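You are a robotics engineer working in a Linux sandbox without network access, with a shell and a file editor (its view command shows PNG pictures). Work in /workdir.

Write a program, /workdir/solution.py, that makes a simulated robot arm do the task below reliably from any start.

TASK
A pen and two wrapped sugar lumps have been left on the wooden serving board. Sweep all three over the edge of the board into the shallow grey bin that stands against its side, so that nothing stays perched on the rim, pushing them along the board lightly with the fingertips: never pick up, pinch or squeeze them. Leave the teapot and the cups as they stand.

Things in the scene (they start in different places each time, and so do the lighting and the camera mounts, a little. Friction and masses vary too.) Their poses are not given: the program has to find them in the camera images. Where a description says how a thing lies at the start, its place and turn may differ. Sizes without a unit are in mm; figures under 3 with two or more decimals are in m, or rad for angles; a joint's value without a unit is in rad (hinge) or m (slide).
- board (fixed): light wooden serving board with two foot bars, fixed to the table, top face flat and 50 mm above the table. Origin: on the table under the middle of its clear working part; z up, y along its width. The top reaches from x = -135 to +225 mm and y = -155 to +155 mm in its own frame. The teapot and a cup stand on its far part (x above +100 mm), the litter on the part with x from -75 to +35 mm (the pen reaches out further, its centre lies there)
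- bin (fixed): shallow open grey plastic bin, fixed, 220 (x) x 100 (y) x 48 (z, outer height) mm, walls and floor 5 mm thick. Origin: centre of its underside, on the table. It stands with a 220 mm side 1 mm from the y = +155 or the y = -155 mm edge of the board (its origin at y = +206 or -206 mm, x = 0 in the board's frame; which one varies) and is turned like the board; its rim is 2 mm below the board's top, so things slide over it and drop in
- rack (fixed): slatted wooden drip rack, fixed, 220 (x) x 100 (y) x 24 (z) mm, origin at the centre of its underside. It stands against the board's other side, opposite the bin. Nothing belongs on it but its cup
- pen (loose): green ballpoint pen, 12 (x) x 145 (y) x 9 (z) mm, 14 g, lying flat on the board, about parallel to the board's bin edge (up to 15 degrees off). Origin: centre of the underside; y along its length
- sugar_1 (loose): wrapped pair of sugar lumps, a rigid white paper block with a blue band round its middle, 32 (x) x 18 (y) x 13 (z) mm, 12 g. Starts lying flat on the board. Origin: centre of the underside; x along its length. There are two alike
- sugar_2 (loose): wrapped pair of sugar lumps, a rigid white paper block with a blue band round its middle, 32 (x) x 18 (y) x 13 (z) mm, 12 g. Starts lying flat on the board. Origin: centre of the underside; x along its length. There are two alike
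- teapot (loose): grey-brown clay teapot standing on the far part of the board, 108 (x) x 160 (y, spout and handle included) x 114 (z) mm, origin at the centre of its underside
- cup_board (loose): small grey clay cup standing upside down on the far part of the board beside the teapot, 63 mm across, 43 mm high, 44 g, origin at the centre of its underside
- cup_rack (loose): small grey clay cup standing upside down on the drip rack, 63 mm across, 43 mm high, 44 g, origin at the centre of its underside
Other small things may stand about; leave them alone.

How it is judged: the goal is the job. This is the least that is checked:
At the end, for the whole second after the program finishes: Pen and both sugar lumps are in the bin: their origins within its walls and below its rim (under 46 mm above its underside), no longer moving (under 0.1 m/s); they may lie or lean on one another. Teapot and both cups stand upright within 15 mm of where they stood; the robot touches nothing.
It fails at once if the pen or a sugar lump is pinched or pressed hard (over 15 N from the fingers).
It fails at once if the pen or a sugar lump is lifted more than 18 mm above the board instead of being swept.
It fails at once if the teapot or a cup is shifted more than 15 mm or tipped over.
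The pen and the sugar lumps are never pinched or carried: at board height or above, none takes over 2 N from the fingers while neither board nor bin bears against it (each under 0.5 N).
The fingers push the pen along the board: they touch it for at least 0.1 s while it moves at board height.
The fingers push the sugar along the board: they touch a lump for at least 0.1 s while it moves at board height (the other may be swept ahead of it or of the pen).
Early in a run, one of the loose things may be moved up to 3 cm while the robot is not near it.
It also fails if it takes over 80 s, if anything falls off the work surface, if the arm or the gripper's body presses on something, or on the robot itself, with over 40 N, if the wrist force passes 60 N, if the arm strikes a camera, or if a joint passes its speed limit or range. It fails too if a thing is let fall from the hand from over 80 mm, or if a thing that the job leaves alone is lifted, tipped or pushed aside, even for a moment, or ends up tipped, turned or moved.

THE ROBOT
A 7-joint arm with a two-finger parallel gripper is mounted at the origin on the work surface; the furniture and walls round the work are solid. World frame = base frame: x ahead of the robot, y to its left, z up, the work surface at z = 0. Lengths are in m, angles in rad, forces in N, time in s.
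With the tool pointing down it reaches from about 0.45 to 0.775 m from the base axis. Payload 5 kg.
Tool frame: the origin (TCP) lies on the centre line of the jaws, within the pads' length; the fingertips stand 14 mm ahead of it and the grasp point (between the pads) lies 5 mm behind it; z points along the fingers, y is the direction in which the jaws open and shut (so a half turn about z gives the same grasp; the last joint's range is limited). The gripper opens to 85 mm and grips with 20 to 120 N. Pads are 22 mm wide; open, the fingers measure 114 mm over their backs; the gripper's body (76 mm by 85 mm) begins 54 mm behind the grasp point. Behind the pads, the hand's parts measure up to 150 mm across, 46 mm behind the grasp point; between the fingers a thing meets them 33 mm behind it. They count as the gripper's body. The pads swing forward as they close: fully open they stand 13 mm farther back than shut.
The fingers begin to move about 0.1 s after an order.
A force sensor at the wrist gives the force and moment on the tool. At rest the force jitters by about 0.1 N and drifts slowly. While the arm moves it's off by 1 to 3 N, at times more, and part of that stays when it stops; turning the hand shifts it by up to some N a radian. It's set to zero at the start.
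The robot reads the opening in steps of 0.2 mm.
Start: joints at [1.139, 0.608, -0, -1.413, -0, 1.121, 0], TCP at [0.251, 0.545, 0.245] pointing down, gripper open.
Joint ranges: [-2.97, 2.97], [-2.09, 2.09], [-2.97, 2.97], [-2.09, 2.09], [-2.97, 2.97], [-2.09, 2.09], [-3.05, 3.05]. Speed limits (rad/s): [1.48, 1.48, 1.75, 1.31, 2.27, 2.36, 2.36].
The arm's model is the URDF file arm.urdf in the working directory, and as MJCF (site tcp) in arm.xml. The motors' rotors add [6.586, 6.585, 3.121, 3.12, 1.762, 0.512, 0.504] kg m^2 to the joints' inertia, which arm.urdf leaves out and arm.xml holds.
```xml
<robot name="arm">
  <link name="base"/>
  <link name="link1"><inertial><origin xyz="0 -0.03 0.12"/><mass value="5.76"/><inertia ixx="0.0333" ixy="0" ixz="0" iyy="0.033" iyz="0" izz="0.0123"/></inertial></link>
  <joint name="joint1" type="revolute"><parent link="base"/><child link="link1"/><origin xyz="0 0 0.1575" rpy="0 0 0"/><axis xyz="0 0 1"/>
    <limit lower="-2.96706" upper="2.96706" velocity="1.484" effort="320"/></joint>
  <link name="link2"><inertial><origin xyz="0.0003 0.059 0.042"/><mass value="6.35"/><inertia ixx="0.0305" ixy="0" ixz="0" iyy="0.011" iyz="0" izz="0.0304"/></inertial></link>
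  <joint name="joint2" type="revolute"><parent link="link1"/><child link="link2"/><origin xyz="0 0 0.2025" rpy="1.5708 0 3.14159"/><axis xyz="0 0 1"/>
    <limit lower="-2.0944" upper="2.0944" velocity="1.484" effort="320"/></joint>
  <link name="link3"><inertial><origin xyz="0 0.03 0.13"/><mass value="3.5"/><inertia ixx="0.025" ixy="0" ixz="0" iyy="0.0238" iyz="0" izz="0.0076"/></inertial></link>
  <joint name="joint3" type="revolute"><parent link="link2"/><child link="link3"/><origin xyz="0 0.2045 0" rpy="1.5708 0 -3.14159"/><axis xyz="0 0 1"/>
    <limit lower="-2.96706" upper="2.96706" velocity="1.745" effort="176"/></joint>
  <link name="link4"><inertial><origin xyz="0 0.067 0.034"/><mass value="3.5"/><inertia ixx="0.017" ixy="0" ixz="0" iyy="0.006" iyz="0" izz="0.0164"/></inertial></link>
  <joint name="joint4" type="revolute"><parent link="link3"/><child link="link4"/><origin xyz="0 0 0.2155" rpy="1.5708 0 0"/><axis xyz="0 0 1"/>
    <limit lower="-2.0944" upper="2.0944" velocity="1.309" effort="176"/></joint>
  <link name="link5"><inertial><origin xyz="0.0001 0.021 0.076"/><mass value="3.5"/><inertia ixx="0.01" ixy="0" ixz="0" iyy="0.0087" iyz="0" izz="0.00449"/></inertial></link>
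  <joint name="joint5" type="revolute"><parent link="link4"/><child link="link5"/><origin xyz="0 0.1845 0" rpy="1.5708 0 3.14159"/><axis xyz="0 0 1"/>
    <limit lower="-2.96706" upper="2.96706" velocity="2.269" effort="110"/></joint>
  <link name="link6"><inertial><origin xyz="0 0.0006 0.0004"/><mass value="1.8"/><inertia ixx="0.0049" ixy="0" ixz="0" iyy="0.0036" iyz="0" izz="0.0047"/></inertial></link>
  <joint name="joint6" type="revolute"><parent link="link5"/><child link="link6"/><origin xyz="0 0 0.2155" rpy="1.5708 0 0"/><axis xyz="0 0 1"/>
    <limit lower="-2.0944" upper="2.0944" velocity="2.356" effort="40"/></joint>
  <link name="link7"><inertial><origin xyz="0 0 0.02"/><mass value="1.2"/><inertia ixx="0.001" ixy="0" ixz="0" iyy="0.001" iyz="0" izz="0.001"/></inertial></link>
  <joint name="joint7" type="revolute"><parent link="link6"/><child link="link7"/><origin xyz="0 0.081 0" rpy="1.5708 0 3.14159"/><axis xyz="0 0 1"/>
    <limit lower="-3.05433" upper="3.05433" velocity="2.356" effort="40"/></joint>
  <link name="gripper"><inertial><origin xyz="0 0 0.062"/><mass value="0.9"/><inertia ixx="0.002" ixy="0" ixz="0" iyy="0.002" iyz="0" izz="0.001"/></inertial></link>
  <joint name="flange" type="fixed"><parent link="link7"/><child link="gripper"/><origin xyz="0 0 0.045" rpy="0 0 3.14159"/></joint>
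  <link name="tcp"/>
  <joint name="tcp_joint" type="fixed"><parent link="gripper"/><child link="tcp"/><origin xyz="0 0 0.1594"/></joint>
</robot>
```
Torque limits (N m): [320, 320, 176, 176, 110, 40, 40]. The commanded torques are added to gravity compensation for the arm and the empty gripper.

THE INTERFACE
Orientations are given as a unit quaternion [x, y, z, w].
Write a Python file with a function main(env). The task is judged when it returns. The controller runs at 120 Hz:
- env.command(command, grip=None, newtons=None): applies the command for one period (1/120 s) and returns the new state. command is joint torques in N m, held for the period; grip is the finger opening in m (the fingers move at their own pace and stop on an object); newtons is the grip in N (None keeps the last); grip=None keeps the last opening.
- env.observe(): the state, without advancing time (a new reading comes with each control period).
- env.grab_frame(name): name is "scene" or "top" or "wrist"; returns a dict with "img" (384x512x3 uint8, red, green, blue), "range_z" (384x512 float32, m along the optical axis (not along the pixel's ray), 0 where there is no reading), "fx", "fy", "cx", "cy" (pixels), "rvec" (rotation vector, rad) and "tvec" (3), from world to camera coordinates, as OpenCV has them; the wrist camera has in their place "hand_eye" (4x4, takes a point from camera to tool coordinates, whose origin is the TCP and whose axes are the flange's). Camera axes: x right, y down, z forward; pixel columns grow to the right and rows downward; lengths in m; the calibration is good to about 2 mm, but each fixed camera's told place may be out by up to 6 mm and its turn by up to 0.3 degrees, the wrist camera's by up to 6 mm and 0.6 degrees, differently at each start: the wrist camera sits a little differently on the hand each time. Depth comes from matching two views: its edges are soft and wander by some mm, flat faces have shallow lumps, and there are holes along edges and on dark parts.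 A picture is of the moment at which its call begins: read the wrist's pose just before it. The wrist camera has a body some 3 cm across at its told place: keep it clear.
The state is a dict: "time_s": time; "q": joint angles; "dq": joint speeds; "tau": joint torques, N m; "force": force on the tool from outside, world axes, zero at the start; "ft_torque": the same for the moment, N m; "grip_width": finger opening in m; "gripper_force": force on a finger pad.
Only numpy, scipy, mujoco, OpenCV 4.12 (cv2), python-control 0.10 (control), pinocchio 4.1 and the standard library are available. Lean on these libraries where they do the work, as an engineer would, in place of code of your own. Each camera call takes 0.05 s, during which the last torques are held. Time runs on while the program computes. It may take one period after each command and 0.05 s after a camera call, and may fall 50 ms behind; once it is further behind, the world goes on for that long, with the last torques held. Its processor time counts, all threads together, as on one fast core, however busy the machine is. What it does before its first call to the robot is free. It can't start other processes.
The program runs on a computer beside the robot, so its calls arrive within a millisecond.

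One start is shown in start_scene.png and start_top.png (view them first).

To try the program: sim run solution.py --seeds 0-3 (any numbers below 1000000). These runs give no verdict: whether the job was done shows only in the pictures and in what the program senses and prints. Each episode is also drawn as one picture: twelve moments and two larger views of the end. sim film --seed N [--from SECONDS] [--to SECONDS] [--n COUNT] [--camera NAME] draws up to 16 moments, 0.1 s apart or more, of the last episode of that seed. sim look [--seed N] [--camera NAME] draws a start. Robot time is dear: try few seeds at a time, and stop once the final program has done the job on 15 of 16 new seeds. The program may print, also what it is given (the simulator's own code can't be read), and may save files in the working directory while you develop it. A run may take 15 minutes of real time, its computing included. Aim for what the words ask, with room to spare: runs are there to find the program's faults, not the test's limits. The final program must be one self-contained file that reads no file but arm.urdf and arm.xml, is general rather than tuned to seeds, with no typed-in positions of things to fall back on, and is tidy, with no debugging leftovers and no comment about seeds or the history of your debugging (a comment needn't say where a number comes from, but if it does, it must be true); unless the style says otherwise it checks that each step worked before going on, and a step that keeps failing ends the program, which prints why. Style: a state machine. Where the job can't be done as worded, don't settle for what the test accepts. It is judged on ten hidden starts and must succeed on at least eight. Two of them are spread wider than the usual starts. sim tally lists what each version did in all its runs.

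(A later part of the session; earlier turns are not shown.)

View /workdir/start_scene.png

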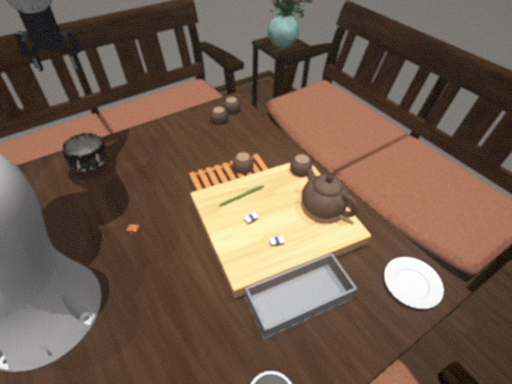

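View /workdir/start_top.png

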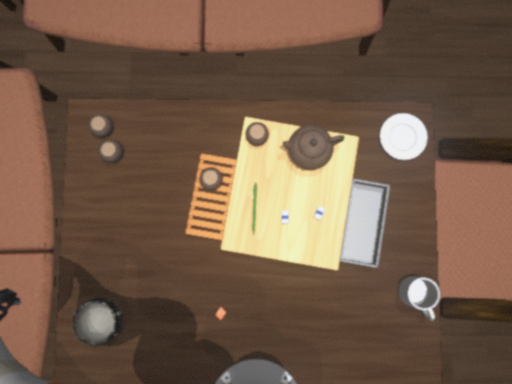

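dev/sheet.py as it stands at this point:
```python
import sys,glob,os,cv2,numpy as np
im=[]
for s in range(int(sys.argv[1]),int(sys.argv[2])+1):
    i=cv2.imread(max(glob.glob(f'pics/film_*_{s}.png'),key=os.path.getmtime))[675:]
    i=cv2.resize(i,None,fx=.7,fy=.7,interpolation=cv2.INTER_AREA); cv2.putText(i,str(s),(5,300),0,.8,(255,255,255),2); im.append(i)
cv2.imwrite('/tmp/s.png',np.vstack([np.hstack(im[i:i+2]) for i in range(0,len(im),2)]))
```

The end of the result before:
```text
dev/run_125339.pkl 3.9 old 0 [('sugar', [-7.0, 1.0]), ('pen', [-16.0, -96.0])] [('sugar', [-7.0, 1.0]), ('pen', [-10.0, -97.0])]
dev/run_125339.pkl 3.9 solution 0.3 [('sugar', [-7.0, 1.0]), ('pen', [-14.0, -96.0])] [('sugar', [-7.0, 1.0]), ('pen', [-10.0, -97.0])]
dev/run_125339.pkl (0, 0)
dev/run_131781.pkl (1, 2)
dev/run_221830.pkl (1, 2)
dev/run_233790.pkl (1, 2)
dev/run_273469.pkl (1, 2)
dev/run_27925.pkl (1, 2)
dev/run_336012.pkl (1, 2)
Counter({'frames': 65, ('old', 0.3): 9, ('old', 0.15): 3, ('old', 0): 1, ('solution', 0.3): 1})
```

```bash
cd /workdir; sim run solution.py --seeds 5000-5007 | grep -v drawn; python3 dev/sheet.py 5000 5007
```

View /tmp/s.png

```text
seed 5000: ran (42.16 s)
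  peaks (forces smoothed over 0.04 s; joint_speed as a share of its limit): {'wrist_N': 4.17, 'joint_speed': 0.55}
  printed:
    [  7.0 s] pushing the pen at [-0.043 -0.091], fingers to [-0.079 -0.099]
    [ 13.7 s] pushing the pen at [ 0.001 -0.08 ], fingers to [ 0.001 -0.175]
    [ 21.5 s] pushing the sugar at [-0.051  0.   ], fingers to [-0.051 -0.175]
    [ 31.0 s] pushing the sugar at [-0.004  0.097], fingers to [-0.004 -0.175]
    [ 40.9 s] done: the pen and both sugar lumps are in the bin
seed 5001: ran (39.66 s)
  peaks (forces smoothed over 0.04 s; joint_speed as a share of its limit): {'wrist_N': 4.2, 'joint_speed': 0.55}
  printed:
    [  5.8 s] pushing the pen at [-0.019  0.097], fingers to [-0.08   0.098]
    [ 11.8 s] pushing the pen at [0.003 0.096], fingers to [0.003 0.175]
    [ 19.1 s] pushing the sugar at [-0.023 -0.002], fingers to [-0.023  0.175]
    [ 28.5 s] pushing the sugar at [ 0.004 -0.093], fingers to [0.027 0.175]
    [ 38.4 s] done: the pen and both sugar lumps are in the bin
seed 5002: ran (39.19 s)
  peaks (forces smoothed over 0.04 s; joint_speed as a share of its limit): {'wrist_N': 4.18, 'joint_speed': 0.57}
  printed:
    [  5.4 s] pushing the sugar at [0.002 0.087], fingers to [0.002 0.175]
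    [ 13.0 s] pushing the pen at [-0.004 -0.004], fingers to [-0.001  0.09 ]
    [ 20.7 s] pushing the pen at [0.002 0.106], fingers to [0.002 0.175]
    [ 27.9 s] pushing the sugar at [ 0.004 -0.095], fingers to [-0.043  0.175]
    [ 37.9 s] done: the pen and both sugar lumps are in the bin
seed 5003: ran (40.83 s)
  peaks (forces smoothed over 0.04 s; joint_speed as a share of its limit): {'wrist_N': 4.13, 'joint_speed': 0.55}
  printed:
    [  6.2 s] pushing the sugar at [-0.03   0.088], fingers to [-0.03   0.175]
    [ 13.8 s] pushing the pen at [-0.019 -0.006], fingers to [-0.003  0.09 ]
    [ 21.6 s] pushing the pen at [0.002 0.105], fingers to [0.002 0.175]
    [ 28.8 s] pushing the sugar at [-0.05  -0.085], fingers to [0.02  0.175]
    [ 38.3 s] the board is clear, but not all three things show in the bin; trying again
    [ 39.5 s] done: the pen and both sugar lumps are in the bin
seed 5004: ran (35.29 s)
  peaks (forces smoothed over 0.04 s; joint_speed as a share of its limit): {'wrist_N': 4.17, 'joint_speed': 0.54}
  printed:
    [  7.0 s] pushing the pen at [ 0.008 -0.084], fingers to [ 0.008 -0.175]
    [ 14.7 s] pushing the sugar at [-0.046 -0.001], fingers to [-0.046 -0.175]
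    [ 24.2 s] pushing the sugar at [-0.04   0.085], fingers to [ 0.006 -0.175]
    [ 34.0 s] done: the pen and both sugar lumps are in the bin
seed 5005: ran (40.17 s)
  peaks (forces smoothed over 0.04 s; joint_speed as a share of its limit): {'wrist_N': 4.16, 'joint_speed': 0.59}
  printed:
    [  7.0 s] pushing the sugar at [-0.012  0.092], fingers to [-0.012  0.175]
    [ 14.5 s] pushing the sugar at [-0.011  0.006], fingers to [0.034 0.175]
    [ 23.9 s] pushing the pen at [-0.027 -0.084], fingers to [-0.002  0.09 ]
    [ 33.1 s] pushing the pen at [-0.001  0.105], fingers to [-0.001  0.175]
    [ 38.9 s] done: the pen and both sugar lumps are in the bin
seed 5006: ran (40.45 s)
  peaks (forces smoothed over 0.04 s; joint_speed as a share of its limit): {'wrist_N': 4.2, 'joint_speed': 0.55}
  printed:
    [  6.0 s] pushing the pen at [-0.04   0.092], fingers to [-0.08   0.098]
    [ 12.4 s] pushing the pen at [0.002 0.086], fingers to [0.002 0.175]
    [ 20.0 s] pushing the sugar at [-0.047  0.004], fingers to [-0.047  0.175]
    [ 29.3 s] pushing the sugar at [-0.006 -0.093], fingers to [-0.006  0.175]
    [ 39.1 s] done: the pen and both sugar lumps are in the bin
seed 5007: ran (39.96 s)
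  peaks (forces smoothed over 0.04 s; joint_speed as a share of its limit): {'wrist_N': 4.16, 'joint_speed': 0.58}
  printed:
    [  6.4 s] pushing the sugar at [-0.004 -0.084], fingers to [-0.004 -0.175]
    [ 14.0 s] pushing the pen at [-0.008  0.   ], fingers to [-0.001 -0.09 ]
    [ 21.6 s] pushing the pen at [ 0.001 -0.107], fingers to [ 0.001 -0.175]
    [ 28.8 s] pushing the sugar at [-0.049  0.099], fingers to [-0.049 -0.175]
    [ 38.7 s] done: the pen and both sugar lumps are in the bin
8 run
```

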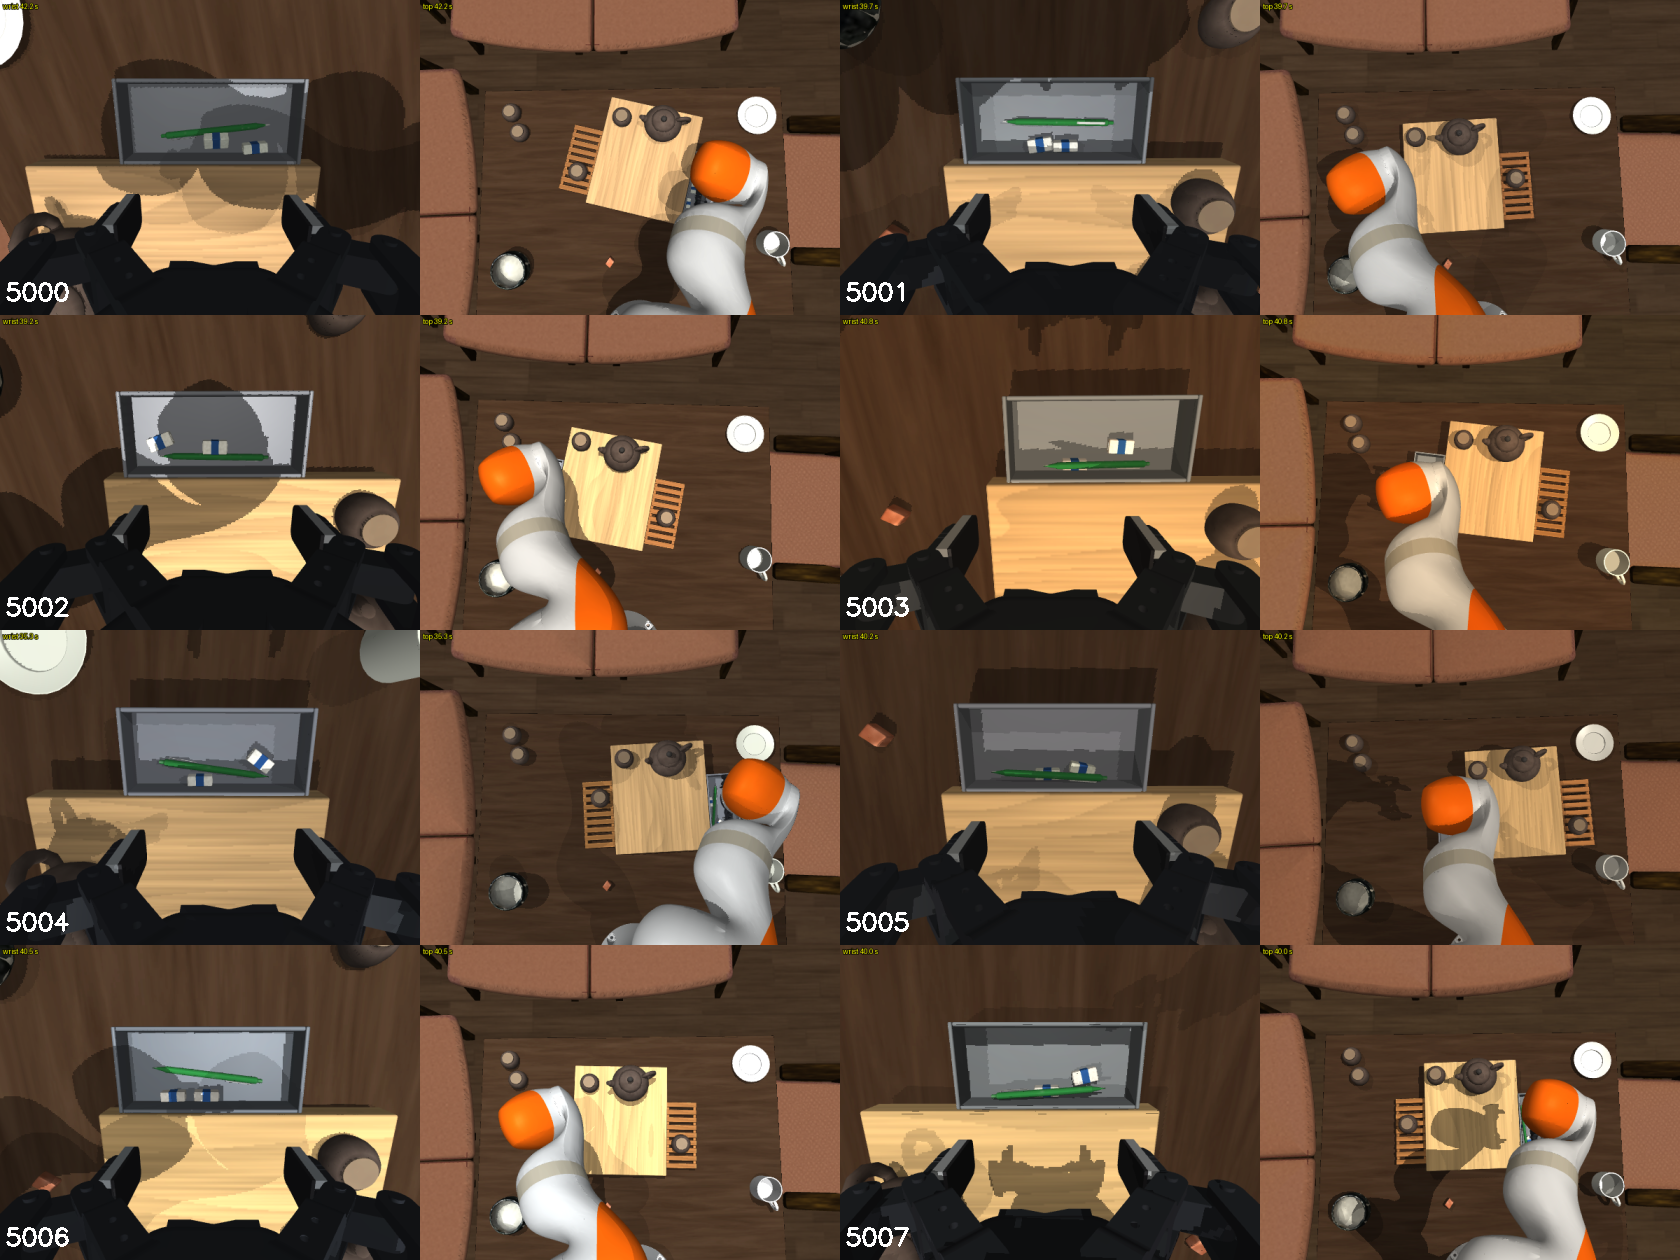

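```bash
cd /workdir; sim run solution.py --seeds 5008-5015 | grep -v drawn; python3 dev/sheet.py 5008 5015; sim film --seed 5002 --from 6.4 --to 8.0 --n 16 --camera wrist > /tmp/f; cp $(awk '{print $NF}' /tmp/f | tail -1) /tmp/f.png; sim tally
```

View /tmp/s.png

View /tmp/f.png

```text
seed 5008: ran (39.62 s)
  peaks (forces smoothed over 0.04 s; joint_speed as a share of its limit): {'wrist_N': 4.15, 'joint_speed': 0.57}
  printed:
    [  6.0 s] pushing the sugar at [-0.037  0.093], fingers to [-0.037  0.175]
    [ 13.5 s] pushing the sugar at [-0.036 -0.006], fingers to [0.012 0.175]
    [ 23.2 s] pushing the pen at [-0.003 -0.097], fingers to [-0.    0.09]
    [ 32.7 s] pushing the pen at [-0.     0.105], fingers to [-0.     0.175]
    [ 38.3 s] done: the pen and both sugar lumps are in the bin
seed 5009: ran (38.84 s)
  peaks (forces smoothed over 0.04 s; joint_speed as a share of its limit): {'wrist_N': 4.15, 'joint_speed': 0.56}
  printed:
    [  5.4 s] pushing the sugar at [-0.039  0.083], fingers to [-0.039  0.175]
    [ 13.1 s] pushing the sugar at [-0.036  0.007], fingers to [0.009 0.175]
    [ 22.6 s] pushing the pen at [-0.026 -0.083], fingers to [-0.002  0.09 ]
    [ 31.8 s] pushing the pen at [0.    0.105], fingers to [0.    0.175]
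    [ 37.5 s] done: the pen and both sugar lumps are in the bin
seed 5010: ran (42.33 s)
  peaks (forces smoothed over 0.04 s; joint_speed as a share of its limit): {'wrist_N': 4.16, 'joint_speed': 0.55}
  printed:
    [  0.3 s] the top camera does not see the board; trying again
    [  0.6 s] the top camera does not see the board; trying again
    [  7.5 s] pushing the pen at [-0.039 -0.085], fingers to [-0.08  -0.085]
    [ 14.1 s] pushing the pen at [ 0.002 -0.084], fingers to [ 0.002 -0.175]
    [ 21.6 s] pushing the sugar at [-0.008  0.004], fingers to [-0.008 -0.175]
    [ 31.1 s] pushing the sugar at [0.005 0.099], fingers to [ 0.029 -0.175]
    [ 41.0 s] done: the pen and both sugar lumps are in the bin
seed 5011: ran (39.34 s)
  peaks (forces smoothed over 0.04 s; joint_speed as a share of its limit): {'wrist_N': 4.14, 'joint_speed': 0.59}
  printed:
    [  6.0 s] pushing the sugar at [-0.006  0.096], fingers to [-0.006  0.175]
    [ 13.4 s] pushing the pen at [ 0.003 -0.001], fingers to [0.   0.09]
    [ 21.1 s] pushing the pen at [0.002 0.106], fingers to [0.002 0.175]
    [ 28.3 s] pushing the sugar at [-0.027 -0.092], fingers to [-0.05   0.175]
    [ 38.0 s] done: the pen and both sugar lumps are in the bin
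seed 5012: ran (39.76 s)
  peaks (forces smoothed over 0.04 s; joint_speed as a share of its limit): {'wrist_N': 4.17, 'joint_speed': 0.58}
  printed:
    [  6.0 s] pushing the sugar at [-0.032  0.087], fingers to [-0.032  0.175]
    [ 13.6 s] pushing the sugar at [-0.041  0.004], fingers to [0.021 0.175]
    [ 23.2 s] pushing the pen at [-0.025 -0.099], fingers to [-0.002  0.09 ]
    [ 32.8 s] pushing the pen at [-0.     0.105], fingers to [-0.     0.175]
    [ 38.5 s] done: the pen and both sugar lumps are in the bin
seed 5013: ran (39.46 s)
  peaks (forces smoothed over 0.04 s; joint_speed as a share of its limit): {'wrist_N': 4.16, 'joint_speed': 0.58}
  printed:
    [  6.0 s] pushing the sugar at [-0.049  0.086], fingers to [-0.049  0.175]
    [ 13.6 s] pushing the pen at [ 0.006 -0.002], fingers to [0.001 0.09 ]
    [ 21.2 s] pushing the pen at [0.001 0.105], fingers to [0.001 0.175]
    [ 28.4 s] pushing the sugar at [-0.04  -0.086], fingers to [0.006 0.175]
    [ 38.2 s] done: the pen and both sugar lumps are in the bin
seed 5014: ran (33.33 s)
  peaks (forces smoothed over 0.04 s; joint_speed as a share of its limit): {'wrist_N': 4.17, 'joint_speed': 0.56}
  printed:
    [  5.5 s] pushing the pen at [0.011 0.089], fingers to [0.011 0.175]
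    [ 12.9 s] pushing the sugar at [0.007 0.005], fingers to [0.007 0.175]
    [ 22.2 s] pushing the sugar at [ 0.009 -0.086], fingers to [-0.038  0.175]
    [ 32.0 s] done: the pen and both sugar lumps are in the bin
seed 5015: ran (39.83 s)
  peaks (forces smoothed over 0.04 s; joint_speed as a share of its limit): {'wrist_N': 4.21, 'joint_speed': 0.57}
  printed:
    [  6.2 s] pushing the sugar at [-0.024 -0.082], fingers to [-0.024 -0.175]
    [ 13.8 s] pushing the sugar at [-0.029 -0.002], fingers to [ 0.017 -0.175]
    [ 23.4 s] pushing the pen at [0.004 0.095], fingers to [ 0.   -0.09]
    [ 32.9 s] pushing the pen at [ 0.    -0.107], fingers to [ 0.    -0.175]
    [ 38.5 s] done: the pen and both sugar lumps are in the bin
8 run
version 1, dev/probe.py: 1 runs, on seeds 1; peak wrist force 7 N, highest fall 0 mm, largest shift of a thing to be left alone 0 mm
version 2, dev/logged.py: 3 runs, on seeds 1-3; peak wrist force 4 N, highest fall 26 mm, largest shift of a thing to be left alone 0 mm
version 3, dev/forced.py: 2 runs, on seeds 11-12; peak wrist force 4 N, highest fall 24 mm, largest shift of a thing to be left alone 0 mm
version 4, dev/forced.py: 1 runs, on seeds 9; peak wrist force 4 N, highest fall 0 mm, largest shift of a thing to be left alone 0 mm
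version 5, dev/forced.py: 1 runs, on seeds 9; peak wrist force 4 N, highest fall 39 mm, largest shift of a thing to be left alone 0 mm
version 6, solution.py: 6 runs, on seeds 100-105; peak wrist force 4 N, highest fall 31 mm, largest shift of a thing to be left alone 0 mm
version 7, dev/forced.py: 1 runs, on seeds 103; peak wrist force 3 N, highest fall 0 mm, largest shift of a thing to be left alone 0 mm
version 8, solution.py as it stands: 16 runs, on seeds 5000-5015; peak wrist force 4 N, highest fall 36 mm, largest shift of a thing to be left alone 0 mm
```

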